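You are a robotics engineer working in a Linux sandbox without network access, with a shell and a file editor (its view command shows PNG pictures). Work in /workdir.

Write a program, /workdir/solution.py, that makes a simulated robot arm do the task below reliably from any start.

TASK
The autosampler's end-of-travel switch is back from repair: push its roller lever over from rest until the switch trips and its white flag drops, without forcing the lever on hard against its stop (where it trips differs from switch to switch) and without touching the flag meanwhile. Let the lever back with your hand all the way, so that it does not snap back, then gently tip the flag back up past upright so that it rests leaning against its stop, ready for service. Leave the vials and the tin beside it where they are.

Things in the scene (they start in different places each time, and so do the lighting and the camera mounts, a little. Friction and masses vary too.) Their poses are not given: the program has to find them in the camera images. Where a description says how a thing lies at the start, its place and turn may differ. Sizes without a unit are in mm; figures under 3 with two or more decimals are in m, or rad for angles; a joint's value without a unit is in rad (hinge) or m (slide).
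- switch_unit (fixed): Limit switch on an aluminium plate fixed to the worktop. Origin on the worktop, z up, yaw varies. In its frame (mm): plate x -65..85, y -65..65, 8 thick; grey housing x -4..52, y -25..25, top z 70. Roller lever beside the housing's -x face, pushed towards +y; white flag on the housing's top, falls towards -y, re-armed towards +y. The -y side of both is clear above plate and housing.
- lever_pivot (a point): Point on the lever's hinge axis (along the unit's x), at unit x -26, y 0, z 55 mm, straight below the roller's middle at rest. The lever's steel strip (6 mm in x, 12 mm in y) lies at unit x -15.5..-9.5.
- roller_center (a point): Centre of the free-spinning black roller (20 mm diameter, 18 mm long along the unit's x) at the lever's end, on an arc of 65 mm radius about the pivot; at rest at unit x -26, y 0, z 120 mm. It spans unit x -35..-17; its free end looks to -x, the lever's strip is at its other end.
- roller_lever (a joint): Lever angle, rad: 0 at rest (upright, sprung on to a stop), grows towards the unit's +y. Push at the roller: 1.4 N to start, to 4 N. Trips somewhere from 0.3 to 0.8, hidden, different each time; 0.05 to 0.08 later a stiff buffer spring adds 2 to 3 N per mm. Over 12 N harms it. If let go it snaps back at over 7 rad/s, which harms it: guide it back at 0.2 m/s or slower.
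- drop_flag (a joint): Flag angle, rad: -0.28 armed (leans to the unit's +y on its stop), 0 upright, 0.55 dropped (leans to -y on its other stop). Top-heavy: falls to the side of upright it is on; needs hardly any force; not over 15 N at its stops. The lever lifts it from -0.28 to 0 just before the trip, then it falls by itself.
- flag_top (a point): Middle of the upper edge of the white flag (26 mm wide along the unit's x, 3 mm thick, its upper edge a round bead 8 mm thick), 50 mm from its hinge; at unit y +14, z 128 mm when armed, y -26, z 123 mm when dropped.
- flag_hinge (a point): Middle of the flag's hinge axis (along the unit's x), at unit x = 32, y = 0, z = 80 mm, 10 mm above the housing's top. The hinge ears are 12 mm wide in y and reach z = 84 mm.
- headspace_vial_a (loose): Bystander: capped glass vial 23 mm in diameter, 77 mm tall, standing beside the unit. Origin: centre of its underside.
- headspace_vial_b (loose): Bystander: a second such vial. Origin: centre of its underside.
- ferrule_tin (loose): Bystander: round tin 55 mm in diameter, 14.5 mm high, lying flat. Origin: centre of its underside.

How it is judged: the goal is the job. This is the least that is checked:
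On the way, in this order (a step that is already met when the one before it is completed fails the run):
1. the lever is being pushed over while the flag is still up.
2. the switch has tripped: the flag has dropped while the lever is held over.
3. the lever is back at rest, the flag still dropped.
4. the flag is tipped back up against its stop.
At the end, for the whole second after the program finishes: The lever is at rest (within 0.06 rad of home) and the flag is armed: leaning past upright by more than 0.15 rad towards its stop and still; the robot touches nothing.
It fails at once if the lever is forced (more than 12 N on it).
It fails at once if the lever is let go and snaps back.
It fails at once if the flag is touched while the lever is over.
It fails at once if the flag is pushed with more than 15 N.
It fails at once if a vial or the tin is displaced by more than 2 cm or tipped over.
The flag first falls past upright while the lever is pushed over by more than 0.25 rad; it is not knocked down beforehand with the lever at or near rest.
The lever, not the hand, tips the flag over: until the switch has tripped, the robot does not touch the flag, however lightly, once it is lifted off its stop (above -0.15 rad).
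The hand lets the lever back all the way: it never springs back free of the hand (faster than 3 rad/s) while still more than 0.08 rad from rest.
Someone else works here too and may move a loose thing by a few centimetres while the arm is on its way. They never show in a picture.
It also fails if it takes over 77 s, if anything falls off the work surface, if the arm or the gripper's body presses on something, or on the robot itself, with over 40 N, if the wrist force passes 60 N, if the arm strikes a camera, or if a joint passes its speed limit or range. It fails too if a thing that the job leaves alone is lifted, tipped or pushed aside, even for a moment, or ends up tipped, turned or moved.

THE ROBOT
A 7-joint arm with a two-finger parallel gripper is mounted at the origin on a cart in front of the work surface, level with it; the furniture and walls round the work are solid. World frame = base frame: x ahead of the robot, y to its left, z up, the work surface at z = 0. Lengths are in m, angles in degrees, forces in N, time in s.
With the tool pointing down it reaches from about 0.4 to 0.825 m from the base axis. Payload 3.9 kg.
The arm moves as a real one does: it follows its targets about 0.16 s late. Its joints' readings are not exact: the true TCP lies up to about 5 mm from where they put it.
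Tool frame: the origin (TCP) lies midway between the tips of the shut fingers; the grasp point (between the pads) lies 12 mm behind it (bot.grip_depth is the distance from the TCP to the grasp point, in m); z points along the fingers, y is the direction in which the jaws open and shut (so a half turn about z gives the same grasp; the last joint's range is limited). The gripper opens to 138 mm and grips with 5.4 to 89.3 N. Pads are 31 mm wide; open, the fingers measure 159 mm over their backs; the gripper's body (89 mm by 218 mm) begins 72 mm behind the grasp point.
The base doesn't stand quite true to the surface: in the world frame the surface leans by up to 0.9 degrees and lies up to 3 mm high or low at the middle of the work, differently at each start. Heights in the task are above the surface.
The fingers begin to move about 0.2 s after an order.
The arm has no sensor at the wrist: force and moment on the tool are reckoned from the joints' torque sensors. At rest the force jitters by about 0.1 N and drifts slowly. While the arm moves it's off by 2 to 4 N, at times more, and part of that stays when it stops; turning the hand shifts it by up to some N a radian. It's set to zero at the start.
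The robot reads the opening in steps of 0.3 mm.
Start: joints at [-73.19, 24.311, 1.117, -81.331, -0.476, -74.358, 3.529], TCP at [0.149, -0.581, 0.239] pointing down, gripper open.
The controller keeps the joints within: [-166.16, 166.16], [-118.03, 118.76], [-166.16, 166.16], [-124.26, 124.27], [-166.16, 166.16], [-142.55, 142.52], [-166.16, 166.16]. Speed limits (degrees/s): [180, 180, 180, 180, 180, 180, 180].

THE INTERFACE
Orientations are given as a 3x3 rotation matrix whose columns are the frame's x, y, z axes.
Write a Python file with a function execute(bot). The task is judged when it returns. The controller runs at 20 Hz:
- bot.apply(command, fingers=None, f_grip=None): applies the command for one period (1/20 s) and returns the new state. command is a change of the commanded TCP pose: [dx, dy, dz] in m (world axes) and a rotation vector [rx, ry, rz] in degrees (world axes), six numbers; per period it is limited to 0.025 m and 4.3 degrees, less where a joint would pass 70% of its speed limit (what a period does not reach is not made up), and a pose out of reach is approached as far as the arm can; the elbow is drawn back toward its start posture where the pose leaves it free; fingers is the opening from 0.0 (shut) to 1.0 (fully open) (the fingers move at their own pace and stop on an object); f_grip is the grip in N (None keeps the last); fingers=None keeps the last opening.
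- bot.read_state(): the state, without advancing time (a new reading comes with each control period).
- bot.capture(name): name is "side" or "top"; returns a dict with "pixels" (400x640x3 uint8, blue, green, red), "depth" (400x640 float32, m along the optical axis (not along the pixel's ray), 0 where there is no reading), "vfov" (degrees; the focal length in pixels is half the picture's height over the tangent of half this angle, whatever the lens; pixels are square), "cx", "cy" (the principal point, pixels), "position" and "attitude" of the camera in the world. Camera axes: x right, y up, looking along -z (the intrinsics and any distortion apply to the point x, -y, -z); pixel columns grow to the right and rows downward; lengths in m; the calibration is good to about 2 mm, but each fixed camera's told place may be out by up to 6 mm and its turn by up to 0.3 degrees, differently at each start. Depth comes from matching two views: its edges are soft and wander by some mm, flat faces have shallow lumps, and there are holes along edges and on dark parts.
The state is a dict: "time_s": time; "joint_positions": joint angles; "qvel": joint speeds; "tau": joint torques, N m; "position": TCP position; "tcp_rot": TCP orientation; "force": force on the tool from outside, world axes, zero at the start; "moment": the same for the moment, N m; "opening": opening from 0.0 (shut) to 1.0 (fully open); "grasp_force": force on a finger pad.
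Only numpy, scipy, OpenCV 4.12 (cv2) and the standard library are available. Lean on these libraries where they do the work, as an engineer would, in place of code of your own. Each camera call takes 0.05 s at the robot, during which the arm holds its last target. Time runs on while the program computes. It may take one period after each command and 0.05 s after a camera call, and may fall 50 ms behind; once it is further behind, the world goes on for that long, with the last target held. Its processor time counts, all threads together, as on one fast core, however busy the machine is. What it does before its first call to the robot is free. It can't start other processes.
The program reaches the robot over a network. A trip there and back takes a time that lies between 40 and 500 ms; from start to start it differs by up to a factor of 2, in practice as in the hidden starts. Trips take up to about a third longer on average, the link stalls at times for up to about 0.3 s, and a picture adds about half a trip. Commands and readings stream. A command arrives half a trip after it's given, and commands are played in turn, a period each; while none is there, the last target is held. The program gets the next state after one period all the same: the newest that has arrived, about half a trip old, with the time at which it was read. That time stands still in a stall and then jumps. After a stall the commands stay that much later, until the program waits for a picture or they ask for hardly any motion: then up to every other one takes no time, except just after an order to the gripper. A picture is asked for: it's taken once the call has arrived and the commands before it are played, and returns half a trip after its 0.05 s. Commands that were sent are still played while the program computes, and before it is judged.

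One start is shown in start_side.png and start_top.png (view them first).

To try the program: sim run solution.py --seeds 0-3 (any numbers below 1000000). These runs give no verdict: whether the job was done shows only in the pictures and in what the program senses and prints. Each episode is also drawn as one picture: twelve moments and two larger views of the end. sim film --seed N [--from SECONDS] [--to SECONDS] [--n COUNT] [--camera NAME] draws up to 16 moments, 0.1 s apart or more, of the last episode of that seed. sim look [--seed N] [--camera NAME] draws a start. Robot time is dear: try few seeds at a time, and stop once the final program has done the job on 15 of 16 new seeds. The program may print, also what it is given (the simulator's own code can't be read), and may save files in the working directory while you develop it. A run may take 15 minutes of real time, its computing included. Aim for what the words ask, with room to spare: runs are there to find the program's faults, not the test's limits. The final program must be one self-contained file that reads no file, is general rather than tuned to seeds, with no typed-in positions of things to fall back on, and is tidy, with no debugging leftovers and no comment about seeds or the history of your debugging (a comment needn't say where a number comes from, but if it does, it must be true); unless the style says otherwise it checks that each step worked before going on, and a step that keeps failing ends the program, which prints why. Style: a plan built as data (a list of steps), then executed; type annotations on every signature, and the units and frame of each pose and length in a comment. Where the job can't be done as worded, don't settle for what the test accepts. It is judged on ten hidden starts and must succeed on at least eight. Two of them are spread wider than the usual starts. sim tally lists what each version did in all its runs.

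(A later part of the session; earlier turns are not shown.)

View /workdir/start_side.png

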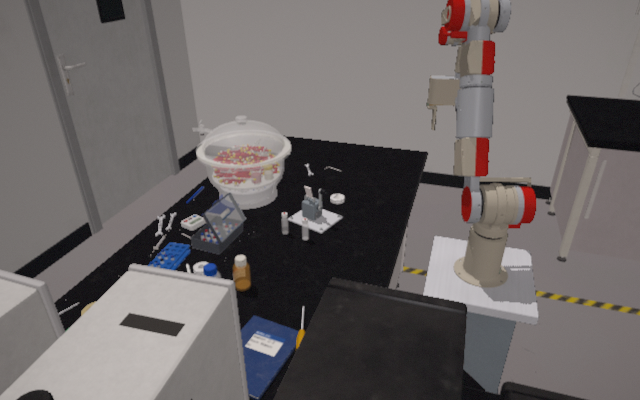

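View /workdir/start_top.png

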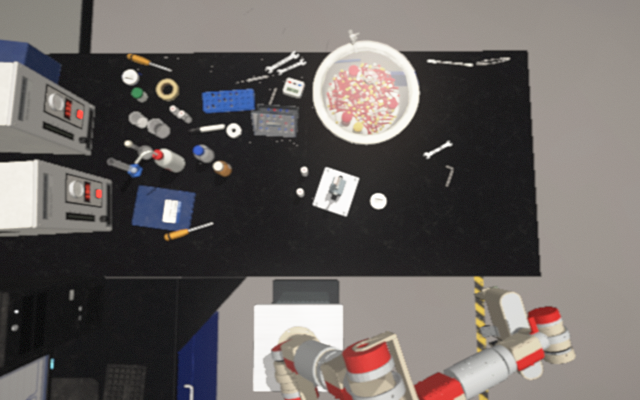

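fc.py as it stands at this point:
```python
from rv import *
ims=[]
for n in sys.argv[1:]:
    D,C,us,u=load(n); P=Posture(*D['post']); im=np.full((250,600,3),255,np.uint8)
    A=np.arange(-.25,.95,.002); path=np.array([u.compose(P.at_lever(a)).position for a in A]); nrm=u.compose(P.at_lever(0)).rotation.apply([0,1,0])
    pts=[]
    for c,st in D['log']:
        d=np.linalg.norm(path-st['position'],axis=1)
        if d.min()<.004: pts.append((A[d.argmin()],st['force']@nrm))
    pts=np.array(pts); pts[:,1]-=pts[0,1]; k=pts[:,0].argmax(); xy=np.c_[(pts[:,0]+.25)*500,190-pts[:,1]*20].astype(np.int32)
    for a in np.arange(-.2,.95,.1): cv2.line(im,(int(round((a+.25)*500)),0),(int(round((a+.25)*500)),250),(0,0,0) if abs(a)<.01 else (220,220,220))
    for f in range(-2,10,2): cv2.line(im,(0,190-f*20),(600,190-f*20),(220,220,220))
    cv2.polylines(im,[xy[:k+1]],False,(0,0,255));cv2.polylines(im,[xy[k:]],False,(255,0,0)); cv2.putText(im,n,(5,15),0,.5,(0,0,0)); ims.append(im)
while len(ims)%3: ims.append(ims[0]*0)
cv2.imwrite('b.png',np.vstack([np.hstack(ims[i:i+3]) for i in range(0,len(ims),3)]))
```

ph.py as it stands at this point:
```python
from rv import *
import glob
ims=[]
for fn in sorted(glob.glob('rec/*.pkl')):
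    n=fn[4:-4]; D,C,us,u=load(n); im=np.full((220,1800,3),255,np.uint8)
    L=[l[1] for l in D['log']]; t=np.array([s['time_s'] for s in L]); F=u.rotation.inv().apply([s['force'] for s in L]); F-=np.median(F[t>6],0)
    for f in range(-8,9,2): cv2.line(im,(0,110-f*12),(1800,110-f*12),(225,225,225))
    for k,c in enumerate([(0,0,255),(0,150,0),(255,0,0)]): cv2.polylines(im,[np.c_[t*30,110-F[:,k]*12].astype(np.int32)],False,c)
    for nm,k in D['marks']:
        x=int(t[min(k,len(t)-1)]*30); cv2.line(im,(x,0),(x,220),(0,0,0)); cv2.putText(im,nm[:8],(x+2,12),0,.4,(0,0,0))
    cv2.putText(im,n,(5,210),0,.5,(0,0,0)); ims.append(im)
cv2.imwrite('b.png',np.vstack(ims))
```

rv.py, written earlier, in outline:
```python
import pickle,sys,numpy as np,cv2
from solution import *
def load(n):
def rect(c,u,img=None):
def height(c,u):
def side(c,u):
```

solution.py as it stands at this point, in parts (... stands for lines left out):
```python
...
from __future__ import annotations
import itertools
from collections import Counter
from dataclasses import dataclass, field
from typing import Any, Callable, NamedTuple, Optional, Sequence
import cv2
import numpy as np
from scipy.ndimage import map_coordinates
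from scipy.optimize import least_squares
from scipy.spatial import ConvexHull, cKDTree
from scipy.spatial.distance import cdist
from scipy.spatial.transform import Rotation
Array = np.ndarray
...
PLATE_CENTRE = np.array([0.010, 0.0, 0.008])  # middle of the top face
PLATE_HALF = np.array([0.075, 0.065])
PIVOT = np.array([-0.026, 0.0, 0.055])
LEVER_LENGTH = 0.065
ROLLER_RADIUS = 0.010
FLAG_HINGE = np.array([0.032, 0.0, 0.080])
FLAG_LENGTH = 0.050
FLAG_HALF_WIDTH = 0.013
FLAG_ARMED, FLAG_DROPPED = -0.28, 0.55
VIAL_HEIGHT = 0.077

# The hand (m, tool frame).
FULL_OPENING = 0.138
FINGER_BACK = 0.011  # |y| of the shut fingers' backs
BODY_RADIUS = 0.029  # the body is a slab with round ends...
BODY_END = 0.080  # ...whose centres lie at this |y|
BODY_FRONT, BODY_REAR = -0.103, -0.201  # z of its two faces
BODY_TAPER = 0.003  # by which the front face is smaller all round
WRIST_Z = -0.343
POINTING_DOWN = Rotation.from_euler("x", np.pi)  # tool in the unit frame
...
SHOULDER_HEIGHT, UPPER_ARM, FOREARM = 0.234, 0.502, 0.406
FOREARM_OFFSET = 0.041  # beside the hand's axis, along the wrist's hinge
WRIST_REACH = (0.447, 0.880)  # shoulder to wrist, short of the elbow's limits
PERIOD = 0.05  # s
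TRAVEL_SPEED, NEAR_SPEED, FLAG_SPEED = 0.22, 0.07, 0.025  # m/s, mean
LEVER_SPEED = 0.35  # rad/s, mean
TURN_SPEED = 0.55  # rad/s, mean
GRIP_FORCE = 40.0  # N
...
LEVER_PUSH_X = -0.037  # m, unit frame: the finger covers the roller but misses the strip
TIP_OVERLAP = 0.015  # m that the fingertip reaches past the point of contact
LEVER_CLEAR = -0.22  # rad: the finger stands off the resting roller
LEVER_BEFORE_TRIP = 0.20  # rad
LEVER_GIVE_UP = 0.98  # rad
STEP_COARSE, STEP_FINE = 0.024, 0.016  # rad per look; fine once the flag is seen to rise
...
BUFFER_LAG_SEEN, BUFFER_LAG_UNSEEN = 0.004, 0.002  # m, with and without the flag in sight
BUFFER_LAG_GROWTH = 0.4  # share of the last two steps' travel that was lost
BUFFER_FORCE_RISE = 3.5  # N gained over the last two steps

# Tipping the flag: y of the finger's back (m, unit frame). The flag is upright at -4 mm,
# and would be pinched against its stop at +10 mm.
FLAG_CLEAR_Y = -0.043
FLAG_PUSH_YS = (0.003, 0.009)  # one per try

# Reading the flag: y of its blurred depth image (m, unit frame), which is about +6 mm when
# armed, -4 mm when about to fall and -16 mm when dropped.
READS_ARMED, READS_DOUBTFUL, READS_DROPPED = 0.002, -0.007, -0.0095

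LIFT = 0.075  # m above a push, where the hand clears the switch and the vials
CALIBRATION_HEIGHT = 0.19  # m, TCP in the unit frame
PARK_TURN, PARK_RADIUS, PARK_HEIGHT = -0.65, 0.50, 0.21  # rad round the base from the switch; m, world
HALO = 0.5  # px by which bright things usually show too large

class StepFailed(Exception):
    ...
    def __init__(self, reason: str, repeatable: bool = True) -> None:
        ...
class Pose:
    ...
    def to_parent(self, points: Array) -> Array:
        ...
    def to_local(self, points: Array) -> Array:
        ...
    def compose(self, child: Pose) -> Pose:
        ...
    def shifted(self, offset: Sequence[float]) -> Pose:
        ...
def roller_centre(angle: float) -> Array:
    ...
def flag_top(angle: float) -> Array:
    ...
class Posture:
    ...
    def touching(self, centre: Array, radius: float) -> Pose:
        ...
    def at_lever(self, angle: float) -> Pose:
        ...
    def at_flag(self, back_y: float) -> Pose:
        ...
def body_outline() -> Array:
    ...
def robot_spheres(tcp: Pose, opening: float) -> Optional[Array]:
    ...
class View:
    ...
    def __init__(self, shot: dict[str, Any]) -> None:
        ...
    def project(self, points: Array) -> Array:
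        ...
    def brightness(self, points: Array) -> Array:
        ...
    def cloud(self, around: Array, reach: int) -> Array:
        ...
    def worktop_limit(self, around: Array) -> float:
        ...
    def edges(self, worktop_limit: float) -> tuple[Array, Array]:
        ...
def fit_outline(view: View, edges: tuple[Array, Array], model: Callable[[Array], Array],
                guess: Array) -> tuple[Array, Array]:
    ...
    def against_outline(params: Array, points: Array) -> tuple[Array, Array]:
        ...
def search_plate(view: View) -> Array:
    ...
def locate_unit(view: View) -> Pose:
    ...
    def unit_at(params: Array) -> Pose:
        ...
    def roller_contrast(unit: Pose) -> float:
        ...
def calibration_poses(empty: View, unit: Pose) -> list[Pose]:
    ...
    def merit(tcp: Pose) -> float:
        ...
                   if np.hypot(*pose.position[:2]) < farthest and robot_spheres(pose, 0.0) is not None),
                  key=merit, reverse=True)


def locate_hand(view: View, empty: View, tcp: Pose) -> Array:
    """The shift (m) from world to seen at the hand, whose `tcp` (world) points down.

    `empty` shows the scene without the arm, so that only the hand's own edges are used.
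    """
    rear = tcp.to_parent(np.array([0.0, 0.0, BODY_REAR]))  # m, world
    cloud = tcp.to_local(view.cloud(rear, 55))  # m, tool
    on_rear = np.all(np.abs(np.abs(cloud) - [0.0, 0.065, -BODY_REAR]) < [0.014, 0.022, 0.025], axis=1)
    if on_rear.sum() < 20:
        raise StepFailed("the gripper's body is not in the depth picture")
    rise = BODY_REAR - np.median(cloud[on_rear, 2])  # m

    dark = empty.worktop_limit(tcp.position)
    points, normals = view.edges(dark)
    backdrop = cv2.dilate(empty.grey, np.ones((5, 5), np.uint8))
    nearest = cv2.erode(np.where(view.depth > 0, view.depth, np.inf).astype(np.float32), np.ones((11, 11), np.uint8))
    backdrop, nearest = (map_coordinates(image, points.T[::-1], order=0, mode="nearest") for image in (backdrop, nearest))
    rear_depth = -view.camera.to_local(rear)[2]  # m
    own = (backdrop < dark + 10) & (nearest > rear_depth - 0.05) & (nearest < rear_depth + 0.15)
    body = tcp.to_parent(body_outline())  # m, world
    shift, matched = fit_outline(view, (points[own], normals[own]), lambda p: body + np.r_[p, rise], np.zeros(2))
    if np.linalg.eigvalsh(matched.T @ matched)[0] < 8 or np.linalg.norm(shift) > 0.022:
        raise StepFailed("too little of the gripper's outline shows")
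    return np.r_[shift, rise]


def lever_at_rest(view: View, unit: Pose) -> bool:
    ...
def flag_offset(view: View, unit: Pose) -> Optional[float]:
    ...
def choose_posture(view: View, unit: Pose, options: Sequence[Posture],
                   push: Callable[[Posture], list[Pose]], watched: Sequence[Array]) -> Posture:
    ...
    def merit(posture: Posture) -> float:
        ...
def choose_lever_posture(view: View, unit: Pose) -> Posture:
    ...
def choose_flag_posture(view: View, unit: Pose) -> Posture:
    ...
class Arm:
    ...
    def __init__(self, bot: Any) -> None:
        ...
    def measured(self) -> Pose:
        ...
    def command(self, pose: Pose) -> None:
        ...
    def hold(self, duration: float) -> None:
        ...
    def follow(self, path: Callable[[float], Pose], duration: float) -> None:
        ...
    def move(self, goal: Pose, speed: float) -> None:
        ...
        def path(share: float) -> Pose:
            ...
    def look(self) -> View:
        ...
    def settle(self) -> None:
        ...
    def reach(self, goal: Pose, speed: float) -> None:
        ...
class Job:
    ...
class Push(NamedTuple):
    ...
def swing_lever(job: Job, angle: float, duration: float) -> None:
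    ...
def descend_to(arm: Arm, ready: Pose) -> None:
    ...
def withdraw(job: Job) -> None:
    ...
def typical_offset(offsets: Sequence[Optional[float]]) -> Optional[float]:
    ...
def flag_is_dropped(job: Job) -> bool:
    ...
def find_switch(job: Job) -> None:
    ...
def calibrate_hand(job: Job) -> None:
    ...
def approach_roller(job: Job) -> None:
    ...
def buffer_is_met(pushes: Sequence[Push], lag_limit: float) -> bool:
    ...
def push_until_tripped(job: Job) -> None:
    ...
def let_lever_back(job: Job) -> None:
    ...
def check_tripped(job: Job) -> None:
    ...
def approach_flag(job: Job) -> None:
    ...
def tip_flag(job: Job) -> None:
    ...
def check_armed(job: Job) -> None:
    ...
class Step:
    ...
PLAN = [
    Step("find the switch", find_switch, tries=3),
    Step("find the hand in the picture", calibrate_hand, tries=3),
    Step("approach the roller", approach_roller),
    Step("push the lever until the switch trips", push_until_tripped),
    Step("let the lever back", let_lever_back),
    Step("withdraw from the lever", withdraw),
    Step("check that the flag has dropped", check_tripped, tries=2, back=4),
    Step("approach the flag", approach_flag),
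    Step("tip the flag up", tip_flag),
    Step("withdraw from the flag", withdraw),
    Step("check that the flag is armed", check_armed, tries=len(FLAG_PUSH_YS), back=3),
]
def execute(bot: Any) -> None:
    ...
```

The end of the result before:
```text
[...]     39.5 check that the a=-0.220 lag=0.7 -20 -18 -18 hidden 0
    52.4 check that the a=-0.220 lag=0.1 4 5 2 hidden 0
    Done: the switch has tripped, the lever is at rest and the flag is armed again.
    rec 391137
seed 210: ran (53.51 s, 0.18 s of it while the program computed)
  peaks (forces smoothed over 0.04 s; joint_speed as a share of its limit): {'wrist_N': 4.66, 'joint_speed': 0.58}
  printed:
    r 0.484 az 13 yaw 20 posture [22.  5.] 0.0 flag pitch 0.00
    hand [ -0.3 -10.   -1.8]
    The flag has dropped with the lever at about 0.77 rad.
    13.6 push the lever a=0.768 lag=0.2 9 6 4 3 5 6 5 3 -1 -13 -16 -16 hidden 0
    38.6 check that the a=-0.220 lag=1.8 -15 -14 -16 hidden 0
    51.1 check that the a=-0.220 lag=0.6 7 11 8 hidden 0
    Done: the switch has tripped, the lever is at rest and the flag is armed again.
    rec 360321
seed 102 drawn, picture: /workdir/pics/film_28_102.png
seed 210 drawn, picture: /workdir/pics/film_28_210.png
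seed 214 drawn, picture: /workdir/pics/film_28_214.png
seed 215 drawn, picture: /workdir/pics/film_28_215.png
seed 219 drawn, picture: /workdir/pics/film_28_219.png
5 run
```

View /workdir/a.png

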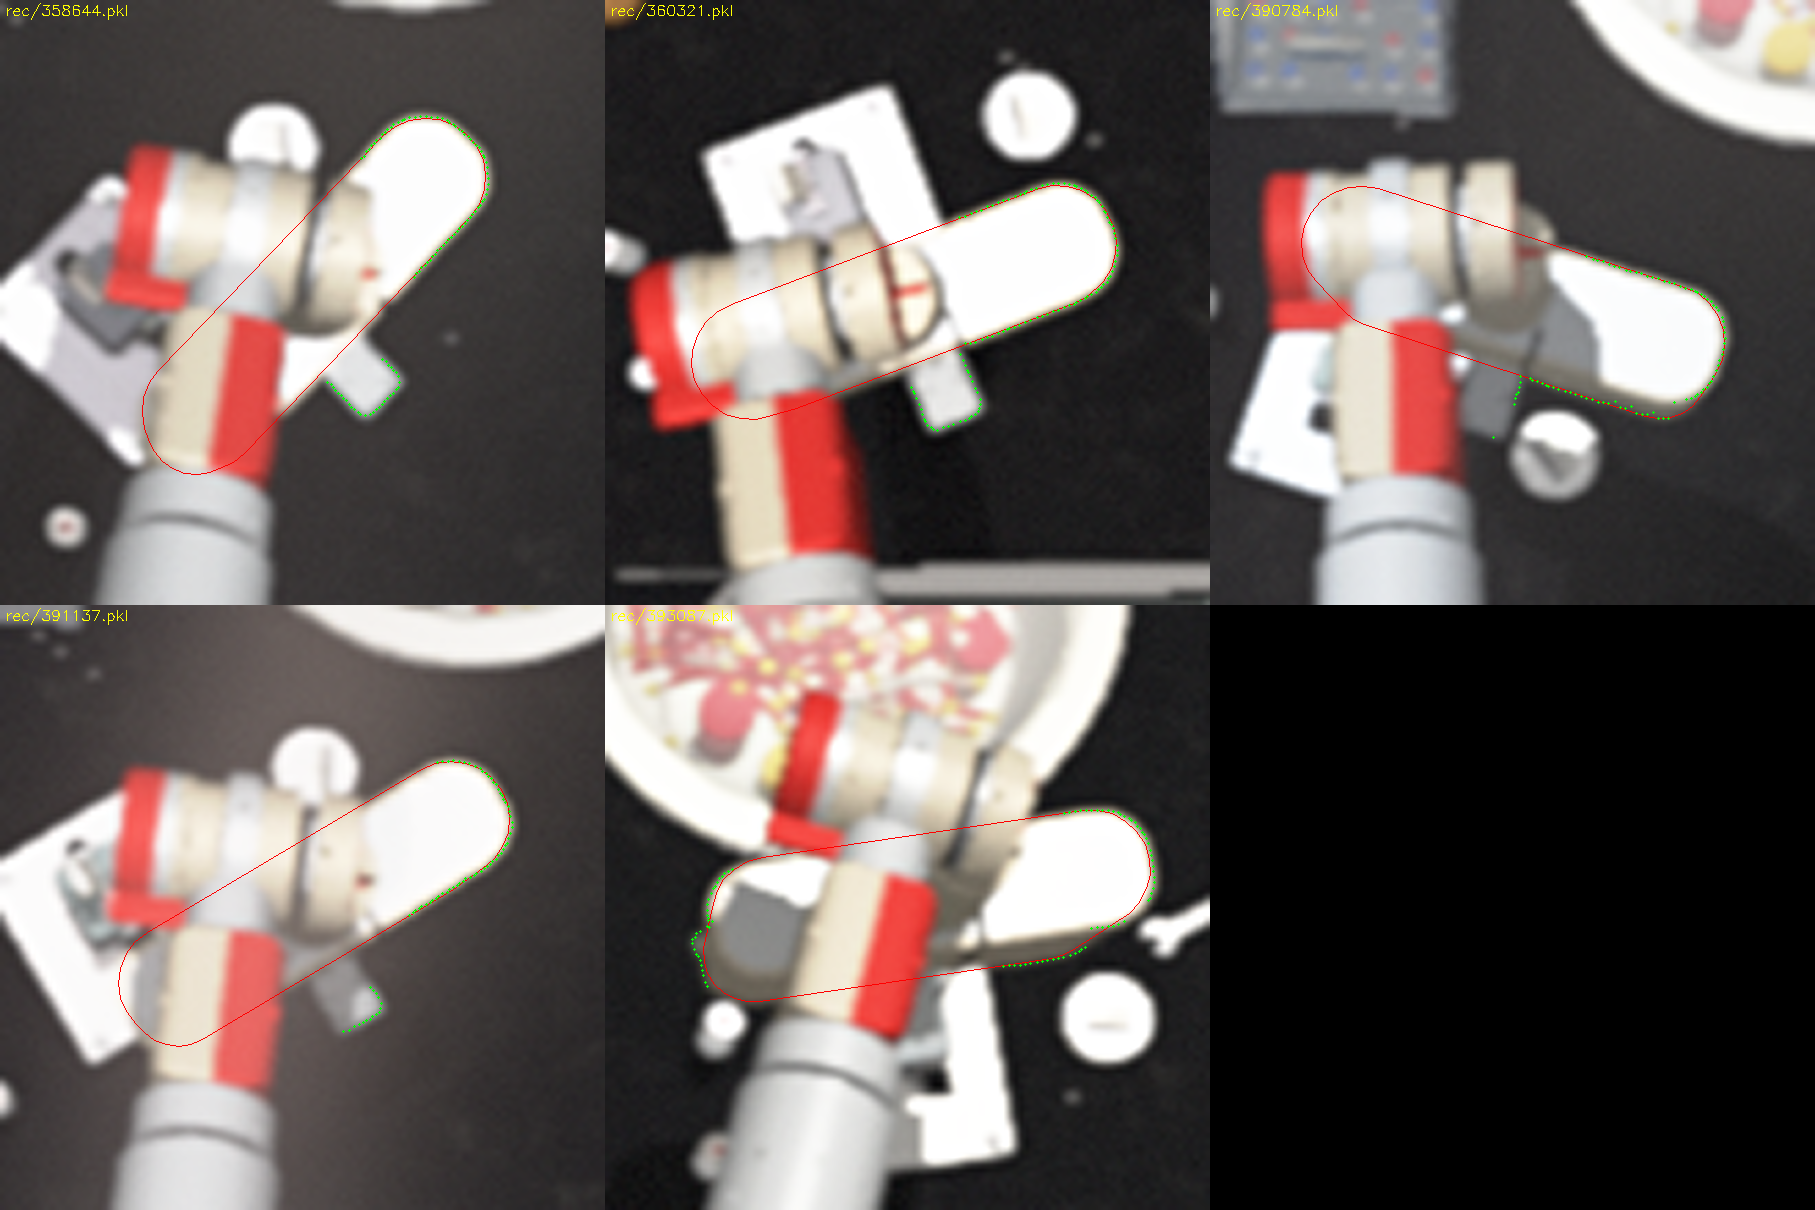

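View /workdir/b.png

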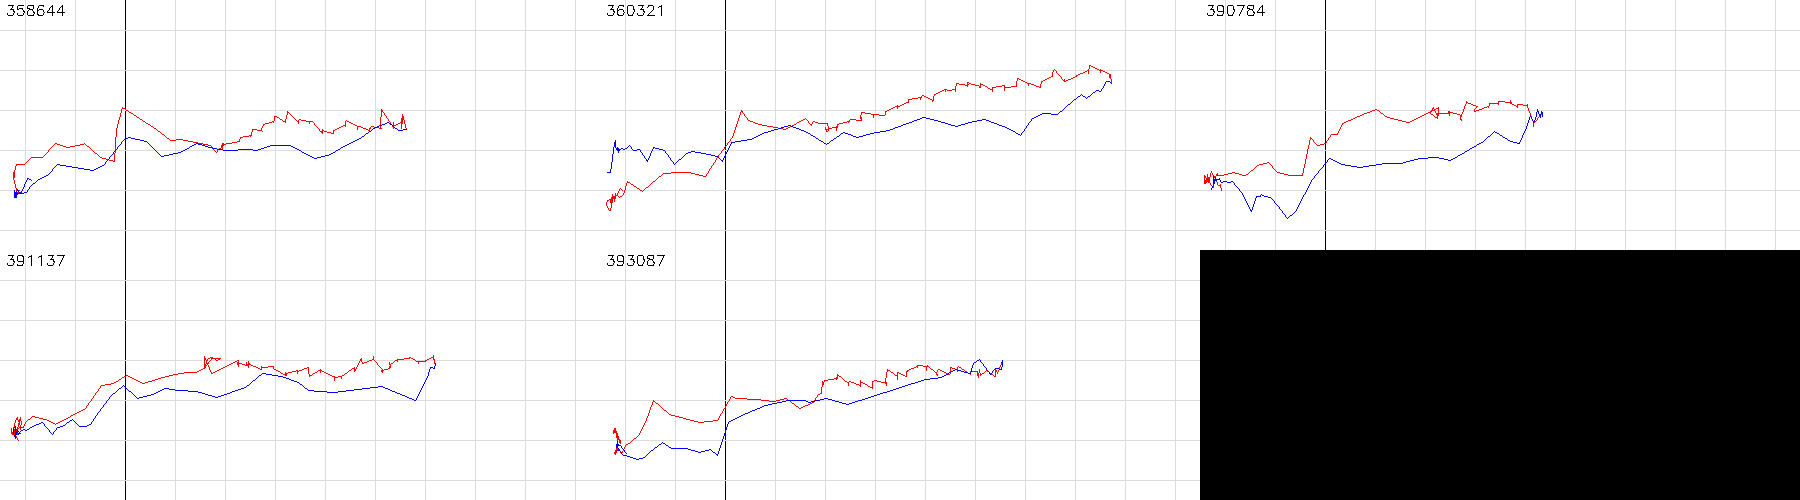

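```bash
cd /workdir; sed -i 's/^FINGER_BACK = 0.011/FINGER_BACK = 0.012/; s/^FLAG_PUSH_YS = (0.003, 0.009)/FLAG_PUSH_YS = (0.002, 0.008)/; s/0.002, -0.007, -0.0095/0.002, -0.007, -0.010/' solution.py
python3 - <<'E'
s=open('solution.py').read()
s=s.replace('''    backdrop, nearest = (map_coordinates(image, points.T[::-1], order=0, mode="nearest") for image in (backdrop, nearest))
''','''    backdrop, nearest = (map_coordinates(image, points.T[::-1], order=0, mode="nearest")
                         for image in (backdrop, nearest))
''')
s=s.replace('''    `empty` shows the scene without the arm, so that only the hand's own edges are used.''','''    Only edges at the body's height count, and only where `empty`, a picture without the
    arm, shows bare worktop.''')
open('solution.py','w').write(s)
import ast,re
t=ast.parse(s)
for n in ast.walk(t):
    if isinstance(n,ast.FunctionDef):
        assert n.returns is not None and all(a.annotation or a.arg=='self' for a in n.args.args),n.name
for w in set(re.findall(r'\b[A-Za-z_]{4,}\b',' '.join(l.split('#')[0] for l in s.splitlines() if re.match(r'[A-Z_, ]+ =|import|from|def ',l)))):
    if len(re.findall(r'\b'+w+r'\b',s))==1 and (w.isupper() or '_' in w): print('once',w)
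print(max(map(len,s.splitlines())),len(s.splitlines()))
E
sed -n '/def roller_contrast/,/^def calibration_poses/p;/^def lever_at_rest/,/^# ----/p' solution.py; sim run solution.py --seeds 1000-1007
```

```text
once __future__
118 696
    def roller_contrast(unit: Pose) -> float:
        flag, roller = view.brightness(unit.to_parent(np.array([flag_top(FLAG_ARMED), roller_centre(0.0)])))
        return flag - roller

    unit = max((unit_at(params + [0.0, 0.0, half_turn]) for half_turn in (0.0, np.pi)), key=roller_contrast)
    if not lever_at_rest(view, unit):
        raise StepFailed("no upright lever on the plate")
    return unit


def calibration_poses(empty: View, unit: Pose) -> list[Pose]:
def lever_at_rest(view: View, unit: Pose) -> bool:
    """Whether the roller shows upright over its pivot; `unit` is in the seen frame."""
    roller = roller_centre(0.0)
    cloud = unit.to_local(view.cloud(unit.to_parent(roller), 8))  # m, unit
    raised = cloud[(cloud[:, 2] > 0.095) & (cloud[:, 2] < 0.15) & (cloud[:, 0] < 0.0)]
    dark = view.brightness(unit.to_parent(roller[None]))[0] < 110
    return bool(dark and (len(raised) < 5 or abs(np.median(raised[:, 1])) < 0.012))


def flag_offset(view: View, unit: Pose) -> Optional[float]:
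    """y (m, unit frame) of the flag's upper part, or None if hidden; `unit` is in the seen frame."""
    cloud = unit.to_local(view.cloud(unit.to_parent(flag_top(0.15)), 14))  # m, unit
    sweep = view.project(unit.to_parent(np.array([flag_top(a) for a in np.linspace(FLAG_ARMED, FLAG_DROPPED, 6)])))
    overhead = view.project(unit.to_parent(cloud[cloud[:, 2] > 0.17]))  # px, parts of the robot
    if np.any(cdist(overhead, sweep) < 6):
        return None
    x, y, z = cloud.T
    flag = (np.abs(x - FLAG_HINGE[0]) < FLAG_HALF_WIDTH + 0.003) & (np.abs(y) < 0.045) & (z > 0.08) & (z < 0.145)
    if flag.sum() < 8:
        return None
    return float(np.average(y[flag], weights=z[flag] - 0.08))


# --------------------------------------------------------------------------- choice of posture
seed 1000: ran (48.41 s, 0.22 s of it while the program computed)
  peaks (forces smoothed over 0.04 s; joint_speed as a share of its limit): {'wrist_N': 3.63, 'joint_speed': 0.56}
  printed:
    The flag has dropped with the lever at about 0.50 rad.
    Done: the switch has tripped, the lever is at rest and the flag is armed again.
seed 1001: ran (60.85 s, 0.21 s of it while the program computed)
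  peaks (forces smoothed over 0.04 s; joint_speed as a share of its limit): {'wrist_N': 5.23, 'joint_speed': 0.29}
  printed:
    The flag has dropped with the lever at about 0.76 rad.
    Done: the switch has tripped, the lever is at rest and the flag is armed again.
seed 1002: ran (51.43 s, 0.23 s of it while the program computed)
  peaks (forces smoothed over 0.04 s; joint_speed as a share of its limit): {'wrist_N': 7.55, 'joint_speed': 0.49}
  printed:
    The flag has dropped with the lever at about 0.66 rad.
    Done: the switch has tripped, the lever is at rest and the flag is armed again.
seed 1003: ran (43.58 s, 0.3 s of it while the program computed)
  peaks (forces smoothed over 0.04 s; joint_speed as a share of its limit): {'wrist_N': 10.28, 'joint_speed': 0.46}
  printed:
    The flag has dropped with the lever at about 0.43 rad.
    Done: the switch has tripped, the lever is at rest and the flag is armed again.
seed 1004: ran (45.47 s, 0.28 s of it while the program computed)
  peaks (forces smoothed over 0.04 s; joint_speed as a share of its limit): {'wrist_N': 3.63, 'joint_speed': 0.5}
  printed:
    The flag has dropped with the lever at about 0.47 rad.
    Done: the switch has tripped, the lever is at rest and the flag is armed again.
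seed 1005: ran (47.28 s, 0.27 s of it while the program computed)
  peaks (forces smoothed over 0.04 s; joint_speed as a share of its limit): {'wrist_N': 4.37, 'joint_speed': 0.46}
  printed:
    The flag has dropped with the lever at about 0.44 rad.
    Done: the switch has tripped, the lever is at rest and the flag is armed again.
seed 1006: ran (48.03 s, 0.24 s of it while the program computed)
  peaks (forces smoothed over 0.04 s; joint_speed as a share of its limit): {'wrist_N': 4.7, 'joint_speed': 0.44}
  printed:
    The flag has dropped with the lever at about 0.41 rad.
    Done: the switch has tripped, the lever is at rest and the flag is armed again.
seed 1007: ran (48.38 s, 0.2 s of it while the program computed)
  peaks (forces smoothed over 0.04 s; joint_speed as a share of its limit): {'wrist_N': 4.24, 'joint_speed': 0.57}
  printed:
    The flag has dropped with the lever at about 0.55 rad.
    Done: the switch has tripped, the lever is at rest and the flag is armed again.
seed 1000 drawn, picture: /workdir/pics/film_36_1000.png
seed 1001 drawn, picture: /workdir/pics/film_36_1001.png
seed 1002 drawn, picture: /workdir/pics/film_36_1002.png
seed 1003 drawn, picture: /workdir/pics/film_36_1003.png
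seed 1004 drawn, picture: /workdir/pics/film_36_1004.png
seed 1005 drawn, picture: /workdir/pics/film_36_1005.png
seed 1006 drawn, picture: /workdir/pics/film_36_1006.png
seed 1007 drawn, picture: /workdir/pics/film_36_1007.png
8 run
```

```bash
cd /workdir; mv rec/* old/; cat solution.py wrap.txt > dev.py; sim run dev.py --seeds 1002,1003; python3 fc.py $(ls rec | sed 's/.pkl//'); cp b.png c.png; python3 ph.py; python3 - <<'E'
from rv import *
import glob
np.set_printoptions(precision=1,suppress=True,linewidth=200)
for fn in sorted(glob.glob('rec/*.pkl')):
    D,C,us,u=load(fn[4:-4]); L=[l[1] for l in D['log']]; F=np.array([s['force'] for s in L])
    from scipy.ndimage import median_filter
    d=np.linalg.norm(F-median_filter(F,(21,1)),axis=1)
    for k in sorted(np.argsort(-d)[:5]): print(fn,'%.2f'%L[k]['time_s'],round(d[k],1),u.to_local(L[k]['position'])*1e3,[m for m,j in D['marks'] if j<=k][-1], np.diff([s['time_s'] for s in L[k-8:k+3]]).max().round(2))
E
```

View /workdir/b.png

```text
seed 1002: ran (50.59 s, 0.21 s of it while the program computed)
  peaks (forces smoothed over 0.04 s; joint_speed as a share of its limit): {'wrist_N': 5.13, 'joint_speed': 0.49}
  printed:
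    r 0.486 az -20 yaw -4 posture [16.  5.] 0.0 flag pitch 0.00
    hand [ 3.6 -3.9  7.8]
    The flag has dropped with the lever at about 0.64 rad.
    12.8 push the lever a=0.640 lag=0.0 9 7 9 5 5 3 3 0 -0 -12 -13 -11 hidden 0
    34.7 check that the a=-0.220 lag=0.2 -13 -12 -14 hidden 0
    47.9 check that the a=-0.220 lag=1.1 9 12 12 hidden 0
    Done: the switch has tripped, the lever is at rest and the flag is armed again.
    rec 385335
seed 1003: ran (43.59 s, 0.32 s of it while the program computed)
  peaks (forces smoothed over 0.04 s; joint_speed as a share of its limit): {'wrist_N': 8.26, 'joint_speed': 0.47}
  printed:
    r 0.590 az -12 yaw -4 posture [22. 15.] 0.0 flag pitch 0.00
    hand [0.9 3.6 5.6]
    The flag has dropped with the lever at about 0.44 rad.
    12.4 push the lever a=0.440 lag=0.1 2 0 3 2 2 0 -1 -5 -7 -15 -17 -16 hidden 0
    29.8 check that the a=-0.220 lag=0.9 -16 -17 -16 hidden 0
    41.4 check that the a=-0.220 lag=0.3 5 5 5 hidden 0
    Done: the switch has tripped, the lever is at rest and the flag is armed again.
    rec 360164
seed 1002 drawn, picture: /workdir/pics/film_38_1002.png
seed 1003 drawn, picture: /workdir/pics/film_38_1003.png
2 run
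rec/360164.pkl 6.98 5.7 [-42.5 -49.2 188.8] approach the roller 0.08
rec/360164.pkl 28.95 5.3 [-49.8 -76.7 190.4] withdraw from the lever 0.27
rec/360164.pkl 29.05 3.9 [-50.7 -76.3 190.1] withdraw from the lever 0.27
rec/360164.pkl 29.17 4.7 [-51.8 -79.9 190.7] withdraw from the lever 0.27
rec/360164.pkl 29.27 3.8 [ -72.8 -109.2  192.1] withdraw from the lever 0.27
rec/385335.pkl 6.82 3.9 [-57.2 -31.  194.9] approach the roller 0.2
rec/385335.pkl 7.00 5.2 [-41.8 -28.1 191.9] approach the roller 0.2
rec/385335.pkl 33.91 4.8 [-34.3 -40.4 185.8] withdraw from the lever 0.08
rec/385335.pkl 37.23 3.3 [ 10.2 -96.  187.1] approach the flag 0.1
rec/385335.pkl 45.38 5.1 [ 30.6 -13.5 108.2] tip the flag up 0.08
```

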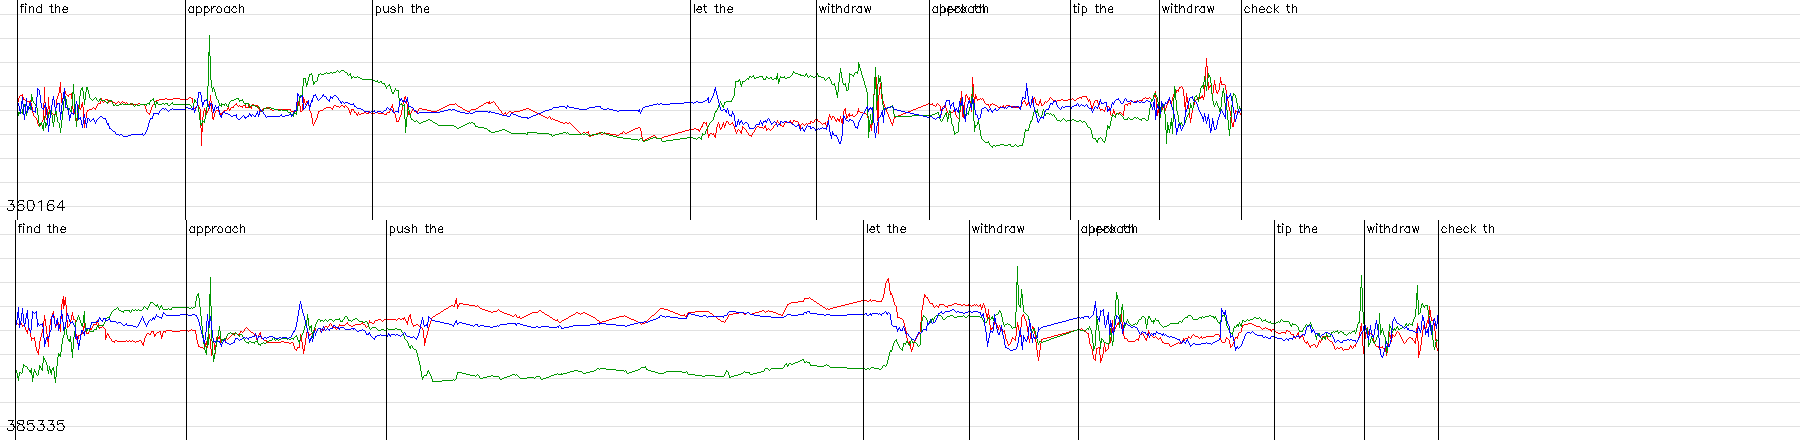

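```bash
cd /workdir; sim run solution.py --seeds 1008-1015; sim tally | tail -4; python3 - <<'E'
import cv2,glob,numpy as np
from solution import *
T=[]
for s in range(1000,1016):
    f=sorted(glob.glob('pics/film_*_%d.png'%s),key=lambda n:int(n.split('_')[1])); f=f[0]
    im=cv2.imread(f)[675:,600:]; c=cv2.resize(im[170:330,230:410],None,fx=2.5,fy=2.5,interpolation=cv2.INTER_CUBIC); cv2.putText(c,str(s),(4,20),0,.7,(0,255,255)); T.append(c)
cv2.imwrite('a.png',np.vstack([np.hstack(T[i:i+4]) for i in range(0,16,4)]))
E
```

View /workdir/a.png

```text
seed 1008: ran (44.28 s, 0.19 s of it while the program computed)
  peaks (forces smoothed over 0.04 s; joint_speed as a share of its limit): {'wrist_N': 8.23, 'joint_speed': 0.67}
  printed:
    The flag has dropped with the lever at about 0.42 rad.
    Done: the switch has tripped, the lever is at rest and the flag is armed again.
seed 1009: ran (42.01 s, 0.27 s of it while the program computed)
  peaks (forces smoothed over 0.04 s; joint_speed as a share of its limit): {'wrist_N': 3.48, 'joint_speed': 0.58}
  printed:
    The flag has dropped with the lever at about 0.41 rad.
    Done: the switch has tripped, the lever is at rest and the flag is armed again.
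seed 1010: ran (47.09 s, 0.18 s of it while the program computed)
  peaks (forces smoothed over 0.04 s; joint_speed as a share of its limit): {'wrist_N': 4.46, 'joint_speed': 0.53}
  printed:
    The flag has dropped with the lever at about 0.41 rad.
    Done: the switch has tripped, the lever is at rest and the flag is armed again.
seed 1011: ran (51.08 s, 0.24 s of it while the program computed)
  peaks (forces smoothed over 0.04 s; joint_speed as a share of its limit): {'wrist_N': 5.28, 'joint_speed': 0.5}
  printed:
    The flag has dropped with the lever at about 0.66 rad.
    Done: the switch has tripped, the lever is at rest and the flag is armed again.
seed 1012: ran (51.25 s, 0.3 s of it while the program computed)
  peaks (forces smoothed over 0.04 s; joint_speed as a share of its limit): {'wrist_N': 4.44, 'joint_speed': 0.39}
  printed:
    The flag has dropped with the lever at about 0.54 rad.
    Done: the switch has tripped, the lever is at rest and the flag is armed again.
seed 1013: ran (45.13 s, 0.32 s of it while the program computed)
  peaks (forces smoothed over 0.04 s; joint_speed as a share of its limit): {'wrist_N': 4.01, 'joint_speed': 0.37}
  printed:
    The flag has dropped with the lever at about 0.43 rad.
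    Done: the switch has tripped, the lever is at rest and the flag is armed again.
seed 1014: ran (49.92 s, 0.24 s of it while the program computed)
  peaks (forces smoothed over 0.04 s; joint_speed as a share of its limit): {'wrist_N': 4.42, 'joint_speed': 0.31}
  printed:
    The flag has dropped with the lever at about 0.53 rad.
    Done: the switch has tripped, the lever is at rest and the flag is armed again.
seed 1015: ran (54.4 s, 0.22 s of it while the program computed)
  peaks (forces smoothed over 0.04 s; joint_speed as a share of its limit): {'wrist_N': 5.11, 'joint_speed': 0.52}
  printed:
    The flag has dropped with the lever at about 0.69 rad.
    Done: the switch has tripped, the lever is at rest and the flag is armed again.
seed 1008 drawn, picture: /workdir/pics/film_46_1008.png
seed 1009 drawn, picture: /workdir/pics/film_46_1009.png
seed 1010 drawn, picture: /workdir/pics/film_46_1010.png
seed 1011 drawn, picture: /workdir/pics/film_46_1011.png
seed 1012 drawn, picture: /workdir/pics/film_46_1012.png
seed 1013 drawn, picture: /workdir/pics/film_46_1013.png
seed 1014 drawn, picture: /workdir/pics/film_46_1014.png
seed 1015 drawn, picture: /workdir/pics/film_46_1015.png
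8 run
version 9, dev.py: 5 runs, on seeds 14,100-103; peak wrist force 6 N, highest fall 0 mm, largest shift of a thing to be left alone 0 mm
version 10, dev.py: 5 runs, on seeds 102,210,214-215,219; peak wrist force 6 N, highest fall 0 mm, largest shift of a thing to be left alone 0 mm
version 11, solution.py as it stands: 16 runs, on seeds 1000-1015; peak wrist force 10 N, highest fall 0 mm, largest shift of a thing to be left alone 0 mm
version 12, dev.py: 2 runs, on seeds 1002-1003; peak wrist force 8 N, highest fall 0 mm, largest shift of a thing to be left alone 0 mm
```

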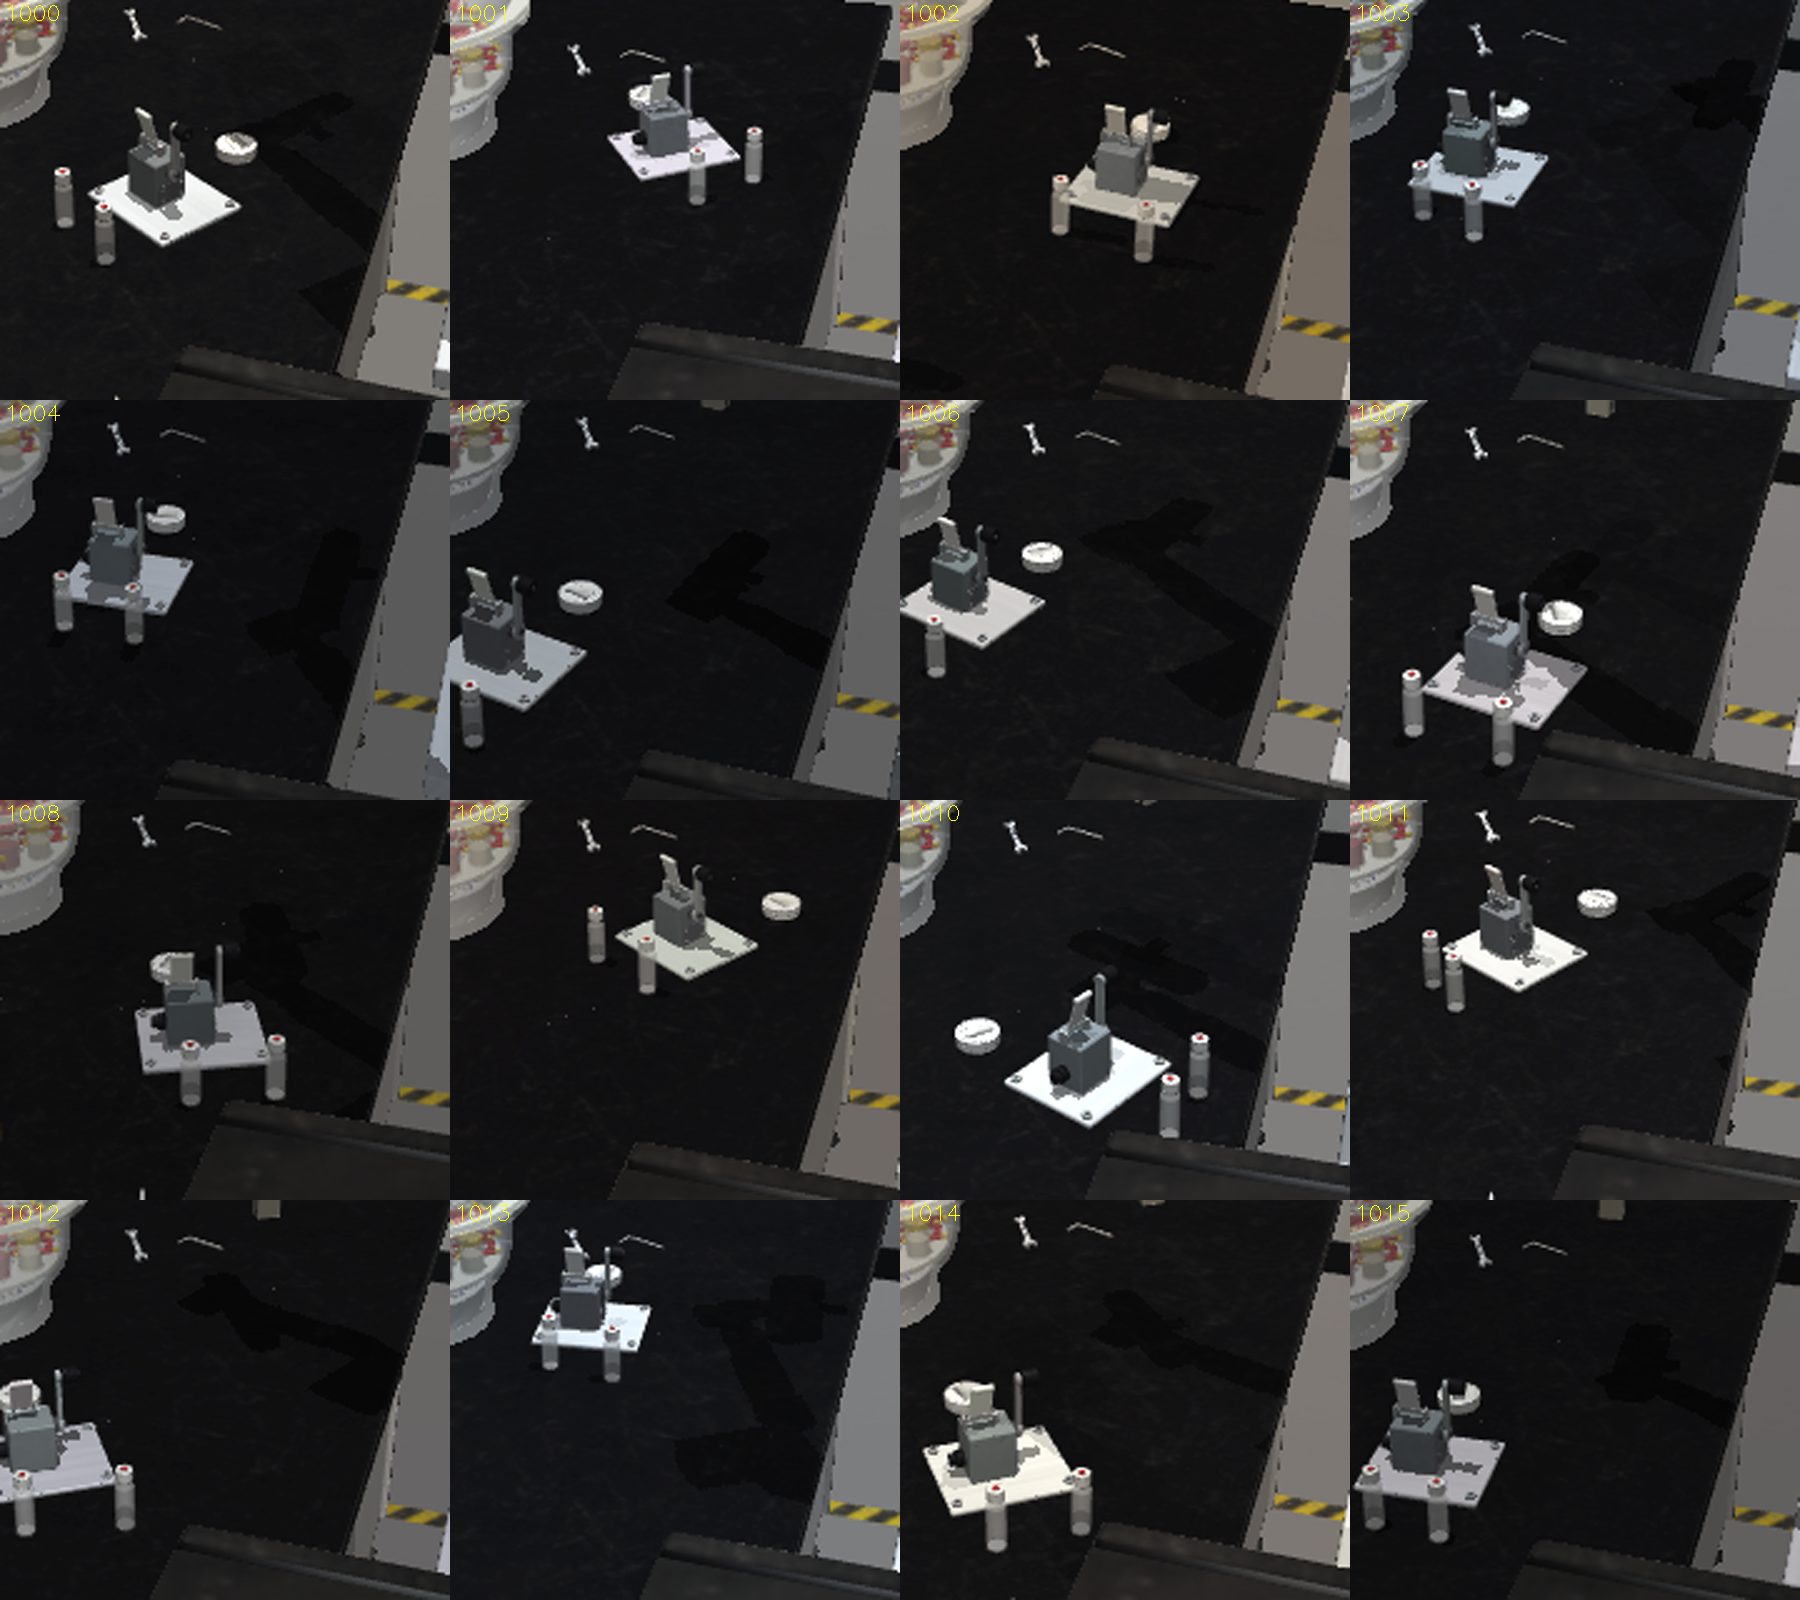

